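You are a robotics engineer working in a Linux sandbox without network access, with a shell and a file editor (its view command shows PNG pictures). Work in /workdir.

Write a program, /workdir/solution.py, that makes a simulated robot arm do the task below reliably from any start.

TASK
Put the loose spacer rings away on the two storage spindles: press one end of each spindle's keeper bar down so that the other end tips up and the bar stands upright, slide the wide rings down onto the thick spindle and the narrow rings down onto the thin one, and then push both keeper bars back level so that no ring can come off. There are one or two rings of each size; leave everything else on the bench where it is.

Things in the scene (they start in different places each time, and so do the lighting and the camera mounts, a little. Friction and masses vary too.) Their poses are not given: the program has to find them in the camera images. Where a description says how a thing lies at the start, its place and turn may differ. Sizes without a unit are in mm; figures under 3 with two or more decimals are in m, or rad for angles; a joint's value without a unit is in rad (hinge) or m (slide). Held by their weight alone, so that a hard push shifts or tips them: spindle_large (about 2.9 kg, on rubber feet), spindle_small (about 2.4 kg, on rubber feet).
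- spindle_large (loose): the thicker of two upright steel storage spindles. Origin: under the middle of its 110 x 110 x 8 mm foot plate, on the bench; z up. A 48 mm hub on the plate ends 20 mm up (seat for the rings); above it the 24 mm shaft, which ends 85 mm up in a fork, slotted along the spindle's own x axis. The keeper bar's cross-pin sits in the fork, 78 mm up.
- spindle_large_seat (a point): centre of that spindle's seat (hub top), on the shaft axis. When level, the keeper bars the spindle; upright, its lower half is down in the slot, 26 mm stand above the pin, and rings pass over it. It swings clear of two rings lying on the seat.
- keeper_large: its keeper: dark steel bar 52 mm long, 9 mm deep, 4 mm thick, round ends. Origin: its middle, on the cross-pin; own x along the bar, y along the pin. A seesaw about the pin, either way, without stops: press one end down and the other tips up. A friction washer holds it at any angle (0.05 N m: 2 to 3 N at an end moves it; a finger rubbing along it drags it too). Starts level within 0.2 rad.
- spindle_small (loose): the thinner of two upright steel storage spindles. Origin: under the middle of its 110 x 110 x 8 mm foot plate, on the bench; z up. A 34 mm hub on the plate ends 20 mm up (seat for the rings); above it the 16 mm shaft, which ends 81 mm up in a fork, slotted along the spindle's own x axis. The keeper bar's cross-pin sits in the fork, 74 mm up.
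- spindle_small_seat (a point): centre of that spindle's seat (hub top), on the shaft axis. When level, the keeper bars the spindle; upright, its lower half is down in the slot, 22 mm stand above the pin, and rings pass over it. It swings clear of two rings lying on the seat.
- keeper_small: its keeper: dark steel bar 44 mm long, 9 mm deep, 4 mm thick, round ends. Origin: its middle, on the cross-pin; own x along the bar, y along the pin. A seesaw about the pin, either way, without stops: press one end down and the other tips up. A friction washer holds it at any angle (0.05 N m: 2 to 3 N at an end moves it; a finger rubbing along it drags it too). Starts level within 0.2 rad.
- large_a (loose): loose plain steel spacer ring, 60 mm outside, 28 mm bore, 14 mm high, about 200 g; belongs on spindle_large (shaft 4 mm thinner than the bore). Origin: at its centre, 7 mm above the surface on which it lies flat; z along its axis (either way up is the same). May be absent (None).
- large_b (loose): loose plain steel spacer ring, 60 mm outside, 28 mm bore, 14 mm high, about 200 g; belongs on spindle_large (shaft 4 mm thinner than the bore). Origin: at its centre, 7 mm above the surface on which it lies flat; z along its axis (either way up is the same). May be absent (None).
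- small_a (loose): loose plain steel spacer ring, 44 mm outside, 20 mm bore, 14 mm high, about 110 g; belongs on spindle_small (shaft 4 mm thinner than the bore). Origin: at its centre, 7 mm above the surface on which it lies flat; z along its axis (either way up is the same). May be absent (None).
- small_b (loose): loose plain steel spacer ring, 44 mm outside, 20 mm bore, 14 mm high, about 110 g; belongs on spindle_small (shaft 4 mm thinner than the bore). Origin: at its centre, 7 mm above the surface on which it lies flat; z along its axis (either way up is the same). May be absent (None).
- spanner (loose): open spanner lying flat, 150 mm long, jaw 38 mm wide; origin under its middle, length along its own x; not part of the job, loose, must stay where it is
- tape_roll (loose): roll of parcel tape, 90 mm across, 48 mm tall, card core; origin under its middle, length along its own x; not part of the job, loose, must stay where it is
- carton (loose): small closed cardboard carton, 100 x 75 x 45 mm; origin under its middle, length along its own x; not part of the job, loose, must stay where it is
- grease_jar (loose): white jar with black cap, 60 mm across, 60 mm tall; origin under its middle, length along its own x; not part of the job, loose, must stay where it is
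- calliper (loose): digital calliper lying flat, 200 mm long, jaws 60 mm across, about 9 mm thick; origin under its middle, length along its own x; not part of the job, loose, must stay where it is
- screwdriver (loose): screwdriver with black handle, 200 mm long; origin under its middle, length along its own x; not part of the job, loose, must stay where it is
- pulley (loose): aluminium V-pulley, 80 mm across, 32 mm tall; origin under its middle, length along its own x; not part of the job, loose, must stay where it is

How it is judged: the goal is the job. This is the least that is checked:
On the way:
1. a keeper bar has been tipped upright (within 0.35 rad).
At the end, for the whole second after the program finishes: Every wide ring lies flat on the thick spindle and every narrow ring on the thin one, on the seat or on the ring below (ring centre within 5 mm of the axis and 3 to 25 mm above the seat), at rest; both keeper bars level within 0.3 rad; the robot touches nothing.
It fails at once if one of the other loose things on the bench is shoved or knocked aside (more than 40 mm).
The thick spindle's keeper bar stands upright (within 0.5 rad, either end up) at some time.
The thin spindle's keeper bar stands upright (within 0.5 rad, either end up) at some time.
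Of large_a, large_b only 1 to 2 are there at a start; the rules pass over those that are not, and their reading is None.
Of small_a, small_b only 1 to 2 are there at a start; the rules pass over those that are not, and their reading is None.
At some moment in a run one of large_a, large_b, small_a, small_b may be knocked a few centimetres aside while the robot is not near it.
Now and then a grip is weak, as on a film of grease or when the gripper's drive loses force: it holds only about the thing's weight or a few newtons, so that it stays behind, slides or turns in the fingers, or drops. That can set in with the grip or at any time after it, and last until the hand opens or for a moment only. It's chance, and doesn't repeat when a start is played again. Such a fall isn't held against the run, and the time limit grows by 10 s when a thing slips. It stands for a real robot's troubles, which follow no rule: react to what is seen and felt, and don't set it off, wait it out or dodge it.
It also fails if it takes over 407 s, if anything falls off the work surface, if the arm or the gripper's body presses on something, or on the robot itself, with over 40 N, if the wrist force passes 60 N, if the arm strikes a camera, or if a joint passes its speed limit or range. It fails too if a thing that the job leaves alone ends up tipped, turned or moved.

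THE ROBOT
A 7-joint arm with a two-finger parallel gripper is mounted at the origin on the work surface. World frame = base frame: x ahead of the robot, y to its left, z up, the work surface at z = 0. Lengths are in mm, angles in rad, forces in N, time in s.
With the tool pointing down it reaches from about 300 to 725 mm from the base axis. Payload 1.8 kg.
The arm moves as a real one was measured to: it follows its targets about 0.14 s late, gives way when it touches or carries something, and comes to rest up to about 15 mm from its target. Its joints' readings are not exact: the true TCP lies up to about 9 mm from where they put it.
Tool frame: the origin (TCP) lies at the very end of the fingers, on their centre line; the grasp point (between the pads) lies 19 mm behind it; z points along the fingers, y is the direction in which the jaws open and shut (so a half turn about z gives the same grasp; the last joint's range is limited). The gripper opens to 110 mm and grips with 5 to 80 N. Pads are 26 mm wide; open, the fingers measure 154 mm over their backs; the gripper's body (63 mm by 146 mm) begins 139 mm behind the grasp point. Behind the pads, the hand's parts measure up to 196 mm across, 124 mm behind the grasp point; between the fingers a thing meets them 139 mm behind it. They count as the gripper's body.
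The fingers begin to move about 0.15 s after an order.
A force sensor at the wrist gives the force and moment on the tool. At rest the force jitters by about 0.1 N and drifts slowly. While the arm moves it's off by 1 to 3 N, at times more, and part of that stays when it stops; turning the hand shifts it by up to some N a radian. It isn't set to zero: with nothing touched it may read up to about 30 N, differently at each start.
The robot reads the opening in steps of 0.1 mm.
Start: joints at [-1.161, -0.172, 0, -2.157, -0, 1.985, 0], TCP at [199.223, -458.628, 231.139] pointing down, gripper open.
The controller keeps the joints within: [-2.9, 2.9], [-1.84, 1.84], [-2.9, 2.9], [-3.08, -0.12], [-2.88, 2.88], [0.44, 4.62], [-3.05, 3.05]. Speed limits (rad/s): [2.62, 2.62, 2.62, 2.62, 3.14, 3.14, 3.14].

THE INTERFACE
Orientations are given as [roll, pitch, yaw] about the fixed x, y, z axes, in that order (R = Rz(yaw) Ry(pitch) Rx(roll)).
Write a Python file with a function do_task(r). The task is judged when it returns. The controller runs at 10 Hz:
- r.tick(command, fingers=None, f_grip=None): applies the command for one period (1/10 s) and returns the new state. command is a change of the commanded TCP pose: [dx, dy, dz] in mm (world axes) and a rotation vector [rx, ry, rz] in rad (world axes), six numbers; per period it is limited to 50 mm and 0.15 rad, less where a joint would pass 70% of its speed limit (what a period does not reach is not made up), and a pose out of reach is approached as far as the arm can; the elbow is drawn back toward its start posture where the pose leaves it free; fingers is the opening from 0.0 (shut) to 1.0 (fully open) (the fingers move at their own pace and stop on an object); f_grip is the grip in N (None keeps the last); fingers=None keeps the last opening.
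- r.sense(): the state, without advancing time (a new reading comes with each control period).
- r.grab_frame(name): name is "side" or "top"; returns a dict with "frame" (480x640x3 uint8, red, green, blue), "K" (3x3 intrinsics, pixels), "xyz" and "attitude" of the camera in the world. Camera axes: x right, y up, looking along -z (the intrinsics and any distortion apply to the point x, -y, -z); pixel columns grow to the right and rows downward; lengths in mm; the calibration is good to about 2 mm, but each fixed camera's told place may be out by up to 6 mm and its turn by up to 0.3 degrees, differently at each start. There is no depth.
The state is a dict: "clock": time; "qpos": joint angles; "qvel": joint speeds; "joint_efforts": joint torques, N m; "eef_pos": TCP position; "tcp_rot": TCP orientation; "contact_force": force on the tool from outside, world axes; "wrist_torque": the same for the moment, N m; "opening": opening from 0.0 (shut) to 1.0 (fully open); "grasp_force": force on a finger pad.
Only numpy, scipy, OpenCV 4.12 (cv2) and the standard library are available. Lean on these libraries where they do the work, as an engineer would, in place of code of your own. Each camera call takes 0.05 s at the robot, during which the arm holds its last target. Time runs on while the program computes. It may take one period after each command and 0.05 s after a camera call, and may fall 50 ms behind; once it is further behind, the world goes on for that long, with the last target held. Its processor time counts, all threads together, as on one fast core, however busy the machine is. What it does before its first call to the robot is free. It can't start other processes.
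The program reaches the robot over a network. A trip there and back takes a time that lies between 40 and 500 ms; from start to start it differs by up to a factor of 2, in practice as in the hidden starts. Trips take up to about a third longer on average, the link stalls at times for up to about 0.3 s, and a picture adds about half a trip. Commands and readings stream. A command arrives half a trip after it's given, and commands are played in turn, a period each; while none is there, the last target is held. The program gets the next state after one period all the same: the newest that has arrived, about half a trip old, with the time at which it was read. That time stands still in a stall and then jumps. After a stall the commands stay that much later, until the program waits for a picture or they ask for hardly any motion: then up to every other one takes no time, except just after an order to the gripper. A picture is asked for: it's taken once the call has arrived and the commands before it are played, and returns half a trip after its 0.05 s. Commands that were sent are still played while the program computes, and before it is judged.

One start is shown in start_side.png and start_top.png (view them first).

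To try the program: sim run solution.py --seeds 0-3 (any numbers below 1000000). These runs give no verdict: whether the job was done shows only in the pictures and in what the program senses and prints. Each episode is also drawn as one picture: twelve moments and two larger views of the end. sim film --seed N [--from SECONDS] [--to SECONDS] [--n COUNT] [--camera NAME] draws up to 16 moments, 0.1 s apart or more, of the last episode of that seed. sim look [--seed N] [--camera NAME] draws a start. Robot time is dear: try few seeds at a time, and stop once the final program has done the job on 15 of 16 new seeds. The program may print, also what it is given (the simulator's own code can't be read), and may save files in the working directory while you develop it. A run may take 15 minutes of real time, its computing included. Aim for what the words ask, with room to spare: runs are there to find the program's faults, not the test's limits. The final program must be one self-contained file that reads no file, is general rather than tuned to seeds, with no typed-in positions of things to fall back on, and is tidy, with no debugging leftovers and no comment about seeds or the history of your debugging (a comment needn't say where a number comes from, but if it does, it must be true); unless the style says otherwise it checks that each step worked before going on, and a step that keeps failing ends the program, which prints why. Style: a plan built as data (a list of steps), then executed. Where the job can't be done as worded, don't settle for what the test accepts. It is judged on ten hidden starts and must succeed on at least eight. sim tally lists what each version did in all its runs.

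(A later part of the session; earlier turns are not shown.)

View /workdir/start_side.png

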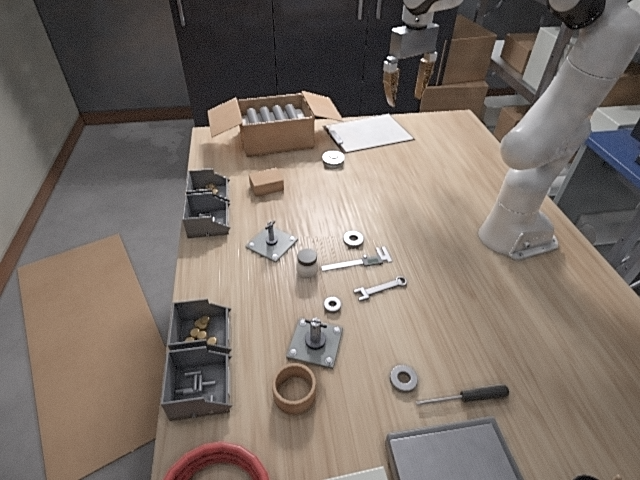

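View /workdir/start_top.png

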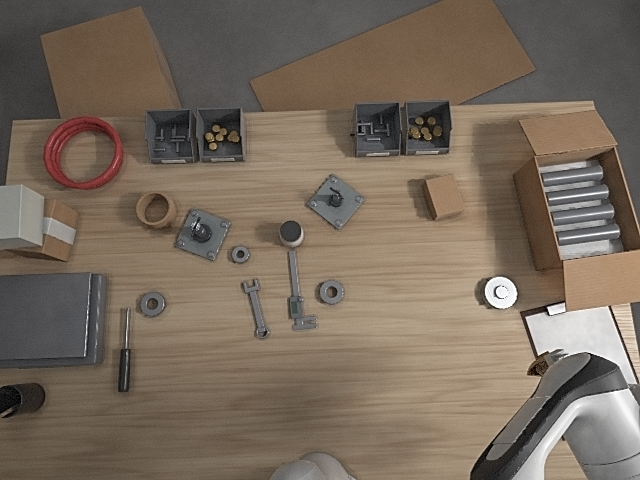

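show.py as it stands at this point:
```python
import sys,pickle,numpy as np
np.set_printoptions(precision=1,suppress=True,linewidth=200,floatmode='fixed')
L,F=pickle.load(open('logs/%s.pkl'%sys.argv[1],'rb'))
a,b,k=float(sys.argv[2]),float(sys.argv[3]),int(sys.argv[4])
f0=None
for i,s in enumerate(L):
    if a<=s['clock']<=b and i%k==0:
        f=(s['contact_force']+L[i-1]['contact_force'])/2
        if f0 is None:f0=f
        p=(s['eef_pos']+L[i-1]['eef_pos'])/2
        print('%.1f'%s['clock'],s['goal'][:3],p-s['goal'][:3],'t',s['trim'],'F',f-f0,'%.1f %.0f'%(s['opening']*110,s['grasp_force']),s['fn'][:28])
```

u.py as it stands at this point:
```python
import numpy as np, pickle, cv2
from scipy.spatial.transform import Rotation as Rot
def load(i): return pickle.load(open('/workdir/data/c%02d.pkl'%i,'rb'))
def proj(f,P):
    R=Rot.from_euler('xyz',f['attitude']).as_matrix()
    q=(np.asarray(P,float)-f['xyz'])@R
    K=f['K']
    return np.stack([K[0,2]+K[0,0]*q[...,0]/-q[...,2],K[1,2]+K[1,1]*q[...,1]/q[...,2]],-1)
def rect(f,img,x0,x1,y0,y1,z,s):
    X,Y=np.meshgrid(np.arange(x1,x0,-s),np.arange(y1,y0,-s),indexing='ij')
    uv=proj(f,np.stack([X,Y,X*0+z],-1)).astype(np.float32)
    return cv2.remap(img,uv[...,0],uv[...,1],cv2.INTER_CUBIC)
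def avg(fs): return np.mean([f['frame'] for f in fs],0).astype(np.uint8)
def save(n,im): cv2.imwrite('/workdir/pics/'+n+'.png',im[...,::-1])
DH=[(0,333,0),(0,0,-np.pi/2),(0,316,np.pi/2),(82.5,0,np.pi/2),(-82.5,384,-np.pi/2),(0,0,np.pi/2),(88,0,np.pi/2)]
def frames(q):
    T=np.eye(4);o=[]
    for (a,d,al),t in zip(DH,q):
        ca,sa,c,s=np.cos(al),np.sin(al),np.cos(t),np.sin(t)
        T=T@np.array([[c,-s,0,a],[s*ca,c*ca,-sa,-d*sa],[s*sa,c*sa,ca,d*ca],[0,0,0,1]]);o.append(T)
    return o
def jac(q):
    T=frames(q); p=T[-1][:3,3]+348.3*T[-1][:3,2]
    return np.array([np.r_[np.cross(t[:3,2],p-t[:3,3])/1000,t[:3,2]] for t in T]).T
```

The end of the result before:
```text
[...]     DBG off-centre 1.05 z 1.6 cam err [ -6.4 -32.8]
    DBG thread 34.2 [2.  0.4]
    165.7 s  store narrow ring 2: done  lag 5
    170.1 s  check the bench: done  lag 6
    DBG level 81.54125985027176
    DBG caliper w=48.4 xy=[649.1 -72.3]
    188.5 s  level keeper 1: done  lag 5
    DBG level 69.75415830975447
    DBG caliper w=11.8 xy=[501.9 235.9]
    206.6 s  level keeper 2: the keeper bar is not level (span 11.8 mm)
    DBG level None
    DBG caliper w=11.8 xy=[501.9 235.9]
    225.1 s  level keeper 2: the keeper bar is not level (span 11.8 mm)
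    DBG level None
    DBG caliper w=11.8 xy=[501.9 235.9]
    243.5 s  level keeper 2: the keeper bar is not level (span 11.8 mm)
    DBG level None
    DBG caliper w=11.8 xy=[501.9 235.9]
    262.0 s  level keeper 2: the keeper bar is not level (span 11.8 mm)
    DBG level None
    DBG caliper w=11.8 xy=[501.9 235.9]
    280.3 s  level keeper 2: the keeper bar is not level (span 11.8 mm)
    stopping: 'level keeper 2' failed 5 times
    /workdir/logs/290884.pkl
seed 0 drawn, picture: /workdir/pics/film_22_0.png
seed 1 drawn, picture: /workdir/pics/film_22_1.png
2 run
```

```bash
cd /workdir; python3 show.py 308390 240 251 2 | cut -c1-130; echo; python3 show.py 308390 277 286 3| cut -c1-130; echo; python3 show.py 290884 175 185 3| cut -c1-130
```

```bash
cd /workdir; python3 -c "
from u import *
ims=[]
for n,P in (('308390',[(693,-46),(699,148)]),('290884',[(637,-65),(493,240)])):
  L,F=pickle.load(open('logs/%s.pkl'%n,'rb'))
  f=F[-1][2]
  for p in P:
    u,v=proj(f,[*p,50]); ims.append(cv2.resize(cv2.getRectSubPix(f['frame'],(70,70),(u,v)),None,fx=6,fy=6,interpolation=cv2.INTER_CUBIC))
save('z',np.hstack(ims))"
```

View /workdir/pics/z.png

```text
240.0 [679.5 -57.4  89.5] [ 0.4 -1.7 18.2] t [ 0.3 -0.6  4.1] F [0.0 0.0 0.0] 0.5 0 settle<level_keeper<execute
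240.3 [679.5 -57.4  89.5] [-0.5 -1.9  4.7] t [ 0.3 -0.6  4.1] F [-1.0 -0.1 -1.9] 0.5 0 settle<level_keeper<execute
240.5 [679.5 -57.4  89.5] [-0.8 -2.2  0.2] t [ 0.3 -0.6  4.1] F [-0.4  0.0 -1.2] 0.5 0 settle<level_keeper<execute
240.7 [679.5 -57.4  89.5] [-0.1 -2.2  0.0] t [0.6 0.5 4.1] F [-0.1 -0.0 -0.8] 0.5 0 settle<level_keeper<execute
240.9 [679.5 -57.4  89.5] [ 0.3 -2.2  0.1] t [0.4 1.1 4.0] F [-0.7 -0.4 -0.9] 0.5 0 settle<level_keeper<execute
241.1 [679.5 -57.4  89.5] [ 0.6 -1.6  0.1] t [0.2 1.3 4.0] F [-1.1 -0.2 -0.8] 0.5 0 settle<level_keeper<execute
241.2 [679.5 -57.4  89.5] [ 0.8 -0.9  0.2] t [-0.0  1.3  4.0] F [-0.7 -0.4 -1.0] 0.5 0 settle<level_keeper<execute
241.5 [679.5 -57.4  89.5] [ 0.9 -0.3  0.0] t [-0.1  1.3  3.9] F [-0.3  0.1 -1.1] 0.5 0 settle<level_keeper<execute
241.7 [680.8 -56.3  89.5] [-2.5 -3.1  1.0] t [-0.2  1.3  3.9] F [-1.1 -0.5 -0.8] 0.5 0 move<level_keeper<execute
241.9 [684.4 -53.3  89.5] [-5.8 -5.0  0.9] t [-0.2  1.3  3.4] F [-0.8 -0.1 -1.1] 0.5 0 move<level_keeper<execute
242.1 [689.5 -48.9  89.5] [-10.4  -8.3   0.5] t [-0.2  1.3  3.3] F [-0.2 -0.5 -0.7] 0.5 0 move<level_keeper<execute
242.3 [694.9 -44.2  89.5] [-14.6 -11.6   0.4] t [-0.2  1.3  3.4] F [-1.4 -0.8 -1.2] 0.5 0 move<level_keeper<execute
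242.5 [699.3 -40.2  89.5] [-15.8 -11.8   0.3] t [-0.2  1.3  3.4] F [-1.1 -0.2 -0.6] 0.5 0 move<level_keeper<execute
242.7 [701.8 -38.0  89.5] [-15.7 -11.3   0.1] t [-0.2  1.3  3.3] F [-2.8 -1.7 -1.1] 0.5 1 move<level_keeper<execute
242.9 [702.1 -37.7  89.5] [-14.9 -10.7  -0.1] t [-0.2  1.3  3.3] F [-4.1 -2.9 -1.1] 0.5 1 wait<level_keeper<execute
243.1 [702.1 -37.7  89.5] [-12.1  -8.2   0.3] t [-0.2  1.3  3.3] F [-3.1 -2.6  0.3] 0.5 2 wait<level_keeper<execute
243.3 [702.1 -37.7  89.5] [-9.9 -6.4  0.3] t [-0.2  1.3  3.3] F [-3.5 -2.5  0.3] 0.5 2 wait<level_keeper<execute
243.5 [702.1 -37.7  95.5] [-8.7 -5.6 -5.8] t [-0.2  1.3  3.3] F [-3.5 -1.6  0.2] 0.5 2 move<level_keeper<execute
243.7 [701.0 -38.7  97.5] [-6.9 -4.2 -8.0] t [-0.2  1.3  3.3] F [-3.9 -1.7  0.3] 0.5 2 move<press_both_ends<level_k
243.9 [695.7 -43.3  97.5] [-1.1  0.7 -7.8] t [-0.2  1.3  3.3] F [-4.1 -1.6 -0.5] 0.5 1 move<press_both_ends<level_k
244.1 [694.6 -44.3  97.5] [ 1.1  1.8 -5.6] t [-0.2  1.3  3.3] F [-2.9 -1.2 -1.2] 0.5 1 settle<press_both_ends<level
244.3 [694.6 -44.3  97.5] [-0.3 -1.2 -4.4] t [-0.2  1.3  3.3] F [-2.9 -1.5 -0.4] 24.4 1 settle<press_both_ends<level
244.5 [694.6 -44.3  97.5] [-0.1 -2.2 -2.7] t [-0.2  1.3  3.3] F [-1.1 -0.6 -0.8] 24.9 0 settle<press_both_ends<level
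244.7 [694.6 -44.3  97.5] [ 1.0 -1.4 -1.3] t [-0.2  1.3  3.3] F [-0.3 -0.4 -0.9] 24.9 0 settle<press_both_ends<level
244.8 [694.6 -44.3  97.5] [ 1.0 -1.2 -0.9] t [-0.8  1.9  3.3] F [-0.7 -0.4 -0.9] 24.9 0 settle<press_both_ends<level
245.1 [694.6 -44.3  97.5] [ 1.0 -0.8 -0.8] t [-1.0  2.2  3.3] F [-1.1 -0.5 -0.9] 24.9 0 settle<press_both_ends<level
245.2 [694.6 -44.3  97.5] [ 0.8 -0.5 -0.8] t [-1.1  2.1  3.3] F [ 0.2 -0.4 -1.3] 24.9 0 settle<press_both_ends<level
245.5 [694.6 -44.3  97.5] [ 0.4  0.1 -0.8] t [-1.1  2.1  3.3] F [-0.5 -0.7 -0.8] 24.9 0 settle<press_both_ends<level
245.7 [694.6 -44.3  94.7] [0.2 0.6 1.9] t [-1.1  1.8  3.3] F [-0.4 -0.3 -0.8] 24.9 0 lower<press_both_ends<level_
245.9 [694.6 -44.3  91.9] [0.1 0.6 4.8] t [-1.1  1.7  3.3] F [-0.1  0.0 -0.9] 24.9 0 lower<press_both_ends<level_
246.1 [694.6 -44.3  89.1] [-0.3  0.4  7.3] t [-1.1  1.6  3.3] F [-0.5 -0.2 -0.9] 24.9 0 lower<press_both_ends<level_
246.3 [694.6 -44.3  86.3] [-0.7  0.3  8.9] t [-0.9  1.6  3.3] F [-0.7 -0.1 -0.5] 25.1 0 lower<press_both_ends<level_
246.5 [694.6 -44.3  83.5] [-0.7  0.1 10.0] t [-0.6  1.6  3.3] F [-0.3 -0.0  0.5] 25.1 1 lower<press_both_ends<level_
246.7 [694.6 -44.3  80.7] [ 0.6  0.7 11.7] t [-0.6  1.6  3.3] F [-0.2  0.5  1.5] 25.1 1 lower<press_both_ends<level_
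246.9 [694.6 -44.3  77.9] [ 2.1  2.0 13.2] t [-0.6  1.6  3.3] F [0.4 0.6 1.0] 25.1 1 lower<press_both_ends<level_
247.1 [694.6 -44.3  75.1] [ 2.5  2.6 12.9] t [-0.6  1.6  3.3] F [0.7 0.1 0.5] 25.1 1 lower<press_both_ends<level_
247.3 [694.6 -44.3  72.3] [ 2.2  2.7 12.3] t [-0.6  1.6  3.3] F [0.2 0.9 0.5] 25.1 1 lower<press_both_ends<level_
247.5 [694.6 -44.3  69.5] [ 2.2  2.8 12.0] t [-0.6  1.6  3.3] F [-0.0  0.6  0.8] 25.1 0 lower<press_both_ends<level_
247.7 [694.6 -44.3  66.7] [ 2.1  2.9 12.0] t [-0.6  1.6  3.3] F [0.2 0.6 0.4] 25.1 0 lower<press_both_ends<level_
247.9 [694.6 -44.3  63.9] [ 2.1  2.9 12.3] t [-1.2  0.7  3.3] F [-0.0  0.5  1.2] 25.1 1 lower<press_both_ends<level_
248.1 [694.6 -44.3  61.1] [ 2.2  2.9 13.5] t [-1.7  0.1  3.3] F [0.2 0.7 2.2] 25.1 1 lower<press_both_ends<level_
248.3 [694.6 -44.3  58.3] [ 2.3  2.8 15.3] t [-1.7  0.1  3.3] F [-0.1  0.7  3.2] 25.1 2 lower<press_both_ends<level_
248.5 [694.6 -44.3  57.5] [ 2.4  2.5 15.3] t [-1.7  0.1  3.3] F [-0.4  1.3  4.3] 25.1 2 lower<press_both_ends<level_
248.7 [694.6 -44.3  57.5] [ 2.5  2.6 14.5] t [-1.7  0.1  3.3] F [-0.5  0.6  4.9] 25.1 2 lower<press_both_ends<level_
248.9 [694.6 -44.3  73.4] [ 2.0  2.0 -3.0] t [-1.7  0.1  3.3] F [-0.6  0.5  4.7] 25.1 2 move<level_keeper<execute
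249.1 [694.6 -44.3  84.6] [  1.3   1.4 -16.2] t [-1.7  0.1  3.3] F [-0.8  0.2  4.0] 25.1 2 move<level_keeper<execute
249.3 [694.6 -44.3  91.5] [  0.5   0.5 -24.7] t [-1.7  0.1  3.3] F [-1.0  0.0  0.9] 25.1 1 move<level_keeper<execute
249.5 [694.6 -44.3  91.5] [  1.2   0.3 -20.4] t [-1.7  0.1  3.3] F [-0.7  0.3 -2.5] 25.1 0 wait<level_keeper<execute
249.7 [694.6 -44.3  91.5] [  2.4  -0.2 -10.9] t [-1.7  0.1  3.3] F [-0.9 -0.4 -1.2] 25.1 0 release<level_keeper<execute
249.9 [694.6 -44.3  91.5] [ 3.2 -0.6 -3.1] t [-1.7  0.1  3.3] F [-0.3 -0.4 -1.1] 25.1 0 release<level_keeper<execute
250.1 [694.6 -44.3  91.5] [ 2.8 -0.9 -1.4] t [-1.7  0.1  3.3] F [-0.9 -0.1 -0.6] 25.1 0 release<level_keeper<execute
250.3 [694.6 -44.3  91.5] [ 2.4 -0.9 -1.5] t [-1.7  0.1  3.3] F [ 0.0 -0.2 -1.1] 59.2 0 release<level_keeper<execute
250.5 [694.6 -44.3  89.3] [ 2.1 -1.0  0.8] t [-1.7  0.1  3.3] F [-0.3 -0.2 -0.9] 64.0 0 move<caliper<level_keeper
250.7 [694.6 -44.3  76.5] [ 1.9 -1.0 13.7] t [-1.7  0.1  3.3] F [-0.5 -0.1 -0.9] 64.0 0 move<caliper<level_keeper
250.9 [694.6 -44.3  68.5] [ 1.6 -1.0 21.5] t [-1.7  0.1  3.3] F [-0.4 -0.2 -0.4] 64.0 0 move<caliper<level_keeper

277.1 [682.5 -54.9  89.5] [-2.7 -2.3 -0.0] t [0.4 0.2 3.7] F [0.0 0.0 0.0] 0.5 0 move<level_keeper<execute
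277.4 [689.6 -48.8  89.5] [-9.2 -8.5 -0.2] t [0.4 0.2 3.7] F [-0.3 -0.1 -0.2] 0.5 0 move<level_keeper<execute
277.7 [697.4 -42.0  89.5] [-14.5 -13.8   0.0] t [0.4 0.2 3.8] F [-0.4 -0.2  0.1] 0.5 0 move<level_keeper<execute
278.0 [701.9 -37.9  89.5] [-13.4 -12.9   0.9] t [0.4 0.2 3.5] F [ 0.3 -0.1 -0.1] 0.5 0 move<level_keeper<execute
278.3 [702.2 -37.6  89.5] [-7.1 -5.8  1.6] t [0.4 0.2 3.1] F [ 0.1 -0.0  0.2] 0.5 0 wait<level_keeper<execute
278.6 [702.2 -37.6  89.5] [-2.3 -2.0  1.1] t [0.4 0.2 3.1] F [-1.0 -0.1 -0.3] 0.5 0 wait<level_keeper<execute
278.9 [702.2 -37.6  97.5] [-0.2 -1.0 -7.9] t [0.4 0.2 3.1] F [-0.6 -0.2  0.1] 0.5 0 move<level_keeper<execute
279.2 [695.8 -43.2  97.5] [ 7.6  4.9 -8.0] t [0.4 0.2 3.1] F [-0.6  0.2  0.0] 0.5 0 move<press_both_ends<level_k
279.5 [694.7 -44.2  97.5] [10.3  5.5 -2.8] t [0.4 0.2 3.1] F [ 0.1  0.1 -0.0] 17.3 0 settle<press_both_ends<level
279.8 [694.7 -44.2  97.5] [ 7.9  2.0 -2.1] t [0.4 0.2 3.1] F [ 0.3 -0.0 -0.0] 24.9 0 settle<press_both_ends<level
280.1 [694.7 -44.2  97.5] [ 5.5  0.3 -1.8] t [-1.5 -0.0  3.1] F [-0.1  0.4  0.1] 24.9 0 settle<press_both_ends<level
280.4 [694.7 -44.2  97.5] [ 4.1 -0.2 -1.6] t [-3.6  0.0  3.1] F [-0.3 -0.1  0.0] 24.9 0 settle<press_both_ends<level
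280.7 [694.7 -44.2  97.5] [ 2.3 -0.5 -1.5] t [-3.7  0.3  3.1] F [ 0.9 -0.3  0.3] 24.9 0 settle<press_both_ends<level
281.0 [694.7 -44.2  97.5] [-0.0 -0.6 -1.5] t [-3.7  0.4  3.1] F [-0.3 -0.5 -0.1] 24.9 0 settle<press_both_ends<level
281.2 [694.7 -44.2  94.7] [-1.3 -0.5  1.5] t [-3.2  0.6  3.1] F [-0.3 -0.3 -0.0] 24.9 0 lower<press_both_ends<level_
281.6 [694.7 -44.2  90.5] [-2.1 -0.3  5.8] t [-2.4  0.7  3.1] F [-0.2 -0.0 -0.0] 24.9 0 lower<press_both_ends<level_
281.8 [694.7 -44.2  86.3] [-3.0 -0.2  8.4] t [-1.5  0.7  3.1] F [-0.6 -0.4  0.1] 24.9 0 lower<press_both_ends<level_
282.1 [694.7 -44.2  82.1] [-3.1  0.2  8.8] t [-0.3  0.7  3.1] F [-0.2 -0.3 -0.0] 24.9 0 lower<press_both_ends<level_
282.5 [694.7 -44.2  77.9] [-2.8  0.2  8.7] t [0.6 0.6 3.1] F [-0.2  0.1  0.1] 24.9 0 lower<press_both_ends<level_
282.8 [694.7 -44.2  73.7] [-2.1  0.3  9.9] t [1.2 0.5 3.1] F [-0.5  0.1  1.4] 24.9 1 lower<press_both_ends<level_
283.1 [694.7 -44.2  69.5] [-1.4  0.3 12.9] t [1.5 0.4 3.1] F [-0.5  0.3  3.4] 24.9 2 lower<press_both_ends<level_
283.4 [694.7 -44.2  65.3] [-1.7 -0.6 15.7] t [1.5 0.4 3.1] F [-2.4 -0.5  5.7] 25.1 4 lower<press_both_ends<level_
283.6 [694.7 -44.2  81.5] [-2.0 -0.8 -0.9] t [1.5 0.4 3.1] F [-2.3 -0.1  7.1] 25.1 4 move<level_keeper<execute
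284.0 [694.7 -44.2  91.5] [ -2.0  -0.9 -11.7] t [1.5 0.4 3.1] F [-2.8 -0.2  8.7] 25.1 5 move<level_keeper<execute
284.3 [694.7 -44.2  91.5] [-0.6 -0.7 -7.9] t [1.5 0.4 3.1] F [-1.3 -0.0  0.3] 25.1 0 wait<level_keeper<execute
284.6 [694.7 -44.2  91.5] [ 3.6 -0.6 -2.4] t [1.5 0.4 3.1] F [-0.5 -0.2  0.0] 24.9 0 release<level_keeper<execute
284.9 [694.7 -44.2  91.5] [ 4.3 -0.5 -1.4] t [1.5 0.4 3.1] F [-0.0  0.0  0.1] 36.5 0 release<level_keeper<execute
285.2 [694.7 -44.2  89.3] [ 4.4 -0.5  0.7] t [1.5 0.4 3.1] F [ 0.2  0.1 -0.0] 64.0 0 move<caliper<level_keeper
285.5 [694.7 -44.2  70.7] [ 4.4 -0.5 19.4] t [1.5 0.4 3.1] F [0.0 0.1 0.1] 64.0 0 move<caliper<level_keeper
285.8 [694.7 -44.2  68.5] [ 3.3 -0.4 19.2] t [0.2 0.5 3.1] F [ 0.5 -0.0  0.4] 64.0 0 settle<caliper<level_keeper

175.1 [645.9 -92.0 107.4] [ 2.3  0.0 21.5] t [ 0.8 -0.7  3.4] F [0.0 0.0 0.0] 0.5 0 move<level_keeper<execute
175.4 [645.9 -92.0  93.1] [ 0.2 -1.6 29.9] t [ 0.8 -0.7  3.4] F [-0.9  0.2  1.2] 0.5 0 move<level_keeper<execute
175.7 [645.9 -92.0  93.1] [-0.7 -1.2 10.7] t [ 0.8 -0.7  3.4] F [-1.7 -0.1 -0.6] 0.5 0 settle<level_keeper<execute
176.0 [645.9 -92.0  93.1] [-0.8 -1.6 -0.1] t [ 1.1 -0.2  3.4] F [-1.4 -0.2 -0.4] 0.5 0 settle<level_keeper<execute
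176.3 [645.9 -92.0  93.1] [ 0.2 -1.9 -0.3] t [1.2 0.6 3.6] F [-1.0 -0.1  0.1] 0.5 0 settle<level_keeper<execute
176.6 [645.9 -92.0  93.1] [ 1.0 -1.3 -0.3] t [0.7 1.0 3.7] F [-0.2  0.0  0.4] 0.5 0 settle<level_keeper<execute
176.9 [645.9 -92.0  93.1] [ 1.4 -0.6 -0.3] t [0.2 1.1 3.7] F [-0.4  0.1 -0.1] 0.5 0 settle<level_keeper<execute
177.2 [645.9 -92.0  93.1] [ 1.2 -0.5 -0.3] t [-0.3  1.1  3.9] F [-0.8  0.1  0.0] 0.5 0 settle<level_keeper<execute
177.5 [645.9 -91.5  93.1] [ 1.0 -0.7 -0.4] t [-0.6  1.3  4.0] F [-1.4  0.1 -0.1] 0.5 0 move<level_keeper<execute
177.8 [647.0 -85.7  93.1] [-0.5 -6.6 -0.2] t [-0.6  1.3  4.1] F [-0.9 -0.0  0.1] 0.5 0 move<level_keeper<execute
178.1 [648.8 -75.2  93.1] [ -2.3 -15.0  -0.1] t [-0.6  1.3  4.1] F [-1.1 -0.7 -0.2] 0.5 0 move<level_keeper<execute
178.4 [650.5 -64.8  93.1] [ -3.0 -20.5   0.7] t [-0.6  1.3  4.0] F [-2.7 -2.4  1.5] 0.5 1 move<level_keeper<execute
178.7 [651.3 -58.8  93.1] [ -2.3 -18.8   1.7] t [-0.6  1.3  3.2] F [-2.8 -2.3  0.2] 0.5 1 move<level_keeper<execute
179.0 [651.4 -58.4  93.1] [ -1.3 -11.5   1.6] t [-0.6  1.3  2.8] F [-2.2 -3.4  1.4] 0.5 1 wait<level_keeper<execute
179.3 [651.4 -58.4  93.1] [-0.7 -8.1  1.5] t [-0.6  1.3  2.8] F [-1.3 -2.6  1.3] 0.5 2 wait<level_keeper<execute
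179.6 [651.4 -58.4 101.1] [-0.4 -6.5 -6.6] t [-0.6  1.3  2.8] F [-1.3 -1.6  0.9] 0.5 0 move<level_keeper<execute
179.9 [649.5 -70.2 101.1] [ 2.7  7.0 -5.3] t [-0.6  1.3  2.8] F [-1.0 -0.4  0.0] 0.5 1 move<press_both_ends<level_k
180.2 [649.1 -72.2 101.1] [ 4.7  9.5 -1.9] t [-0.6  1.3  2.8] F [-0.8  0.2  0.5] 29.8 0 settle<press_both_ends<level
180.5 [649.1 -72.2 101.1] [ 3.2  0.9 -1.6] t [-0.6  1.3  2.8] F [-0.6 -0.2  0.4] 33.0 0 settle<press_both_ends<level
180.8 [649.1 -72.2 101.1] [ 2.9 -0.0 -1.2] t [-1.5  1.2  2.8] F [-0.8 -0.0  0.3] 33.0 0 settle<press_both_ends<level
181.1 [649.1 -72.2 101.1] [ 2.5 -0.5 -1.2] t [-2.7  1.5  2.8] F [-1.6 -0.0  0.1] 33.0 0 settle<press_both_ends<level
181.4 [649.1 -72.2 101.1] [ 1.3 -0.8 -1.3] t [-2.9  1.8  2.8] F [-0.2 -0.2  0.3] 33.0 0 settle<press_both_ends<level
181.6 [649.1 -72.2 101.1] [ 0.3 -0.8 -1.1] t [-2.9  2.0  2.8] F [-0.1  0.1  0.3] 33.0 0 settle<press_both_ends<level
182.0 [649.1 -72.2  98.3] [-0.2 -0.4  1.6] t [-2.9  2.1  2.8] F [-1.0  0.1  0.0] 33.0 0 lower<press_both_ends<level_
182.3 [649.1 -72.2  94.1] [-0.8 -0.1  5.6] t [-2.6  2.1  2.8] F [-0.8  0.1  0.8] 33.0 0 lower<press_both_ends<level_
182.6 [649.1 -72.2  89.9] [-1.6 -0.0  8.4] t [-2.0  2.1  2.8] F [-0.5 -0.0  1.0] 33.0 1 lower<press_both_ends<level_
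182.9 [649.1 -72.2  85.7] [-1.5 -0.3 10.9] t [-1.6  2.1  2.8] F [-1.0 -0.6  3.1] 33.0 2 lower<press_both_ends<level_
183.2 [649.1 -72.2  81.5] [-1.0  0.4 13.3] t [-1.6  2.1  2.8] F [-1.3  0.4  3.1] 33.0 2 lower<press_both_ends<level_
183.5 [649.1 -72.2  77.3] [-0.4  2.1 14.0] t [-1.6  2.1  2.8] F [-1.0  0.4  3.1] 33.0 2 lower<press_both_ends<level_
183.8 [649.1 -72.2  73.1] [-0.1  3.4 13.7] t [-1.6  2.1  2.8] F [-0.4  0.9  3.4] 33.0 3 lower<press_both_ends<level_
184.1 [649.1 -72.2  68.9] [ 0.5  4.5 16.7] t [-1.6  2.1  2.8] F [-1.3  3.7  6.7] 33.0 6 lower<press_both_ends<level_
184.4 [649.1 -72.2  93.6] [ 1.2  6.4 -8.4] t [-1.6  2.1  2.8] F [-1.6  2.4  8.3] 33.1 6 move<level_keeper<execute
184.7 [649.1 -72.2  95.1] [ 1.7  5.5 -6.8] t [-1.6  2.1  2.8] F [-1.1  1.0  0.5] 33.0 0 wait<level_keeper<execute
185.0 [649.1 -72.2  95.1] [ 2.0  3.0 -3.1] t [-1.6  2.1  2.8] F [-1.0  0.1  0.1] 33.0 0 release<level_keeper<execute
```

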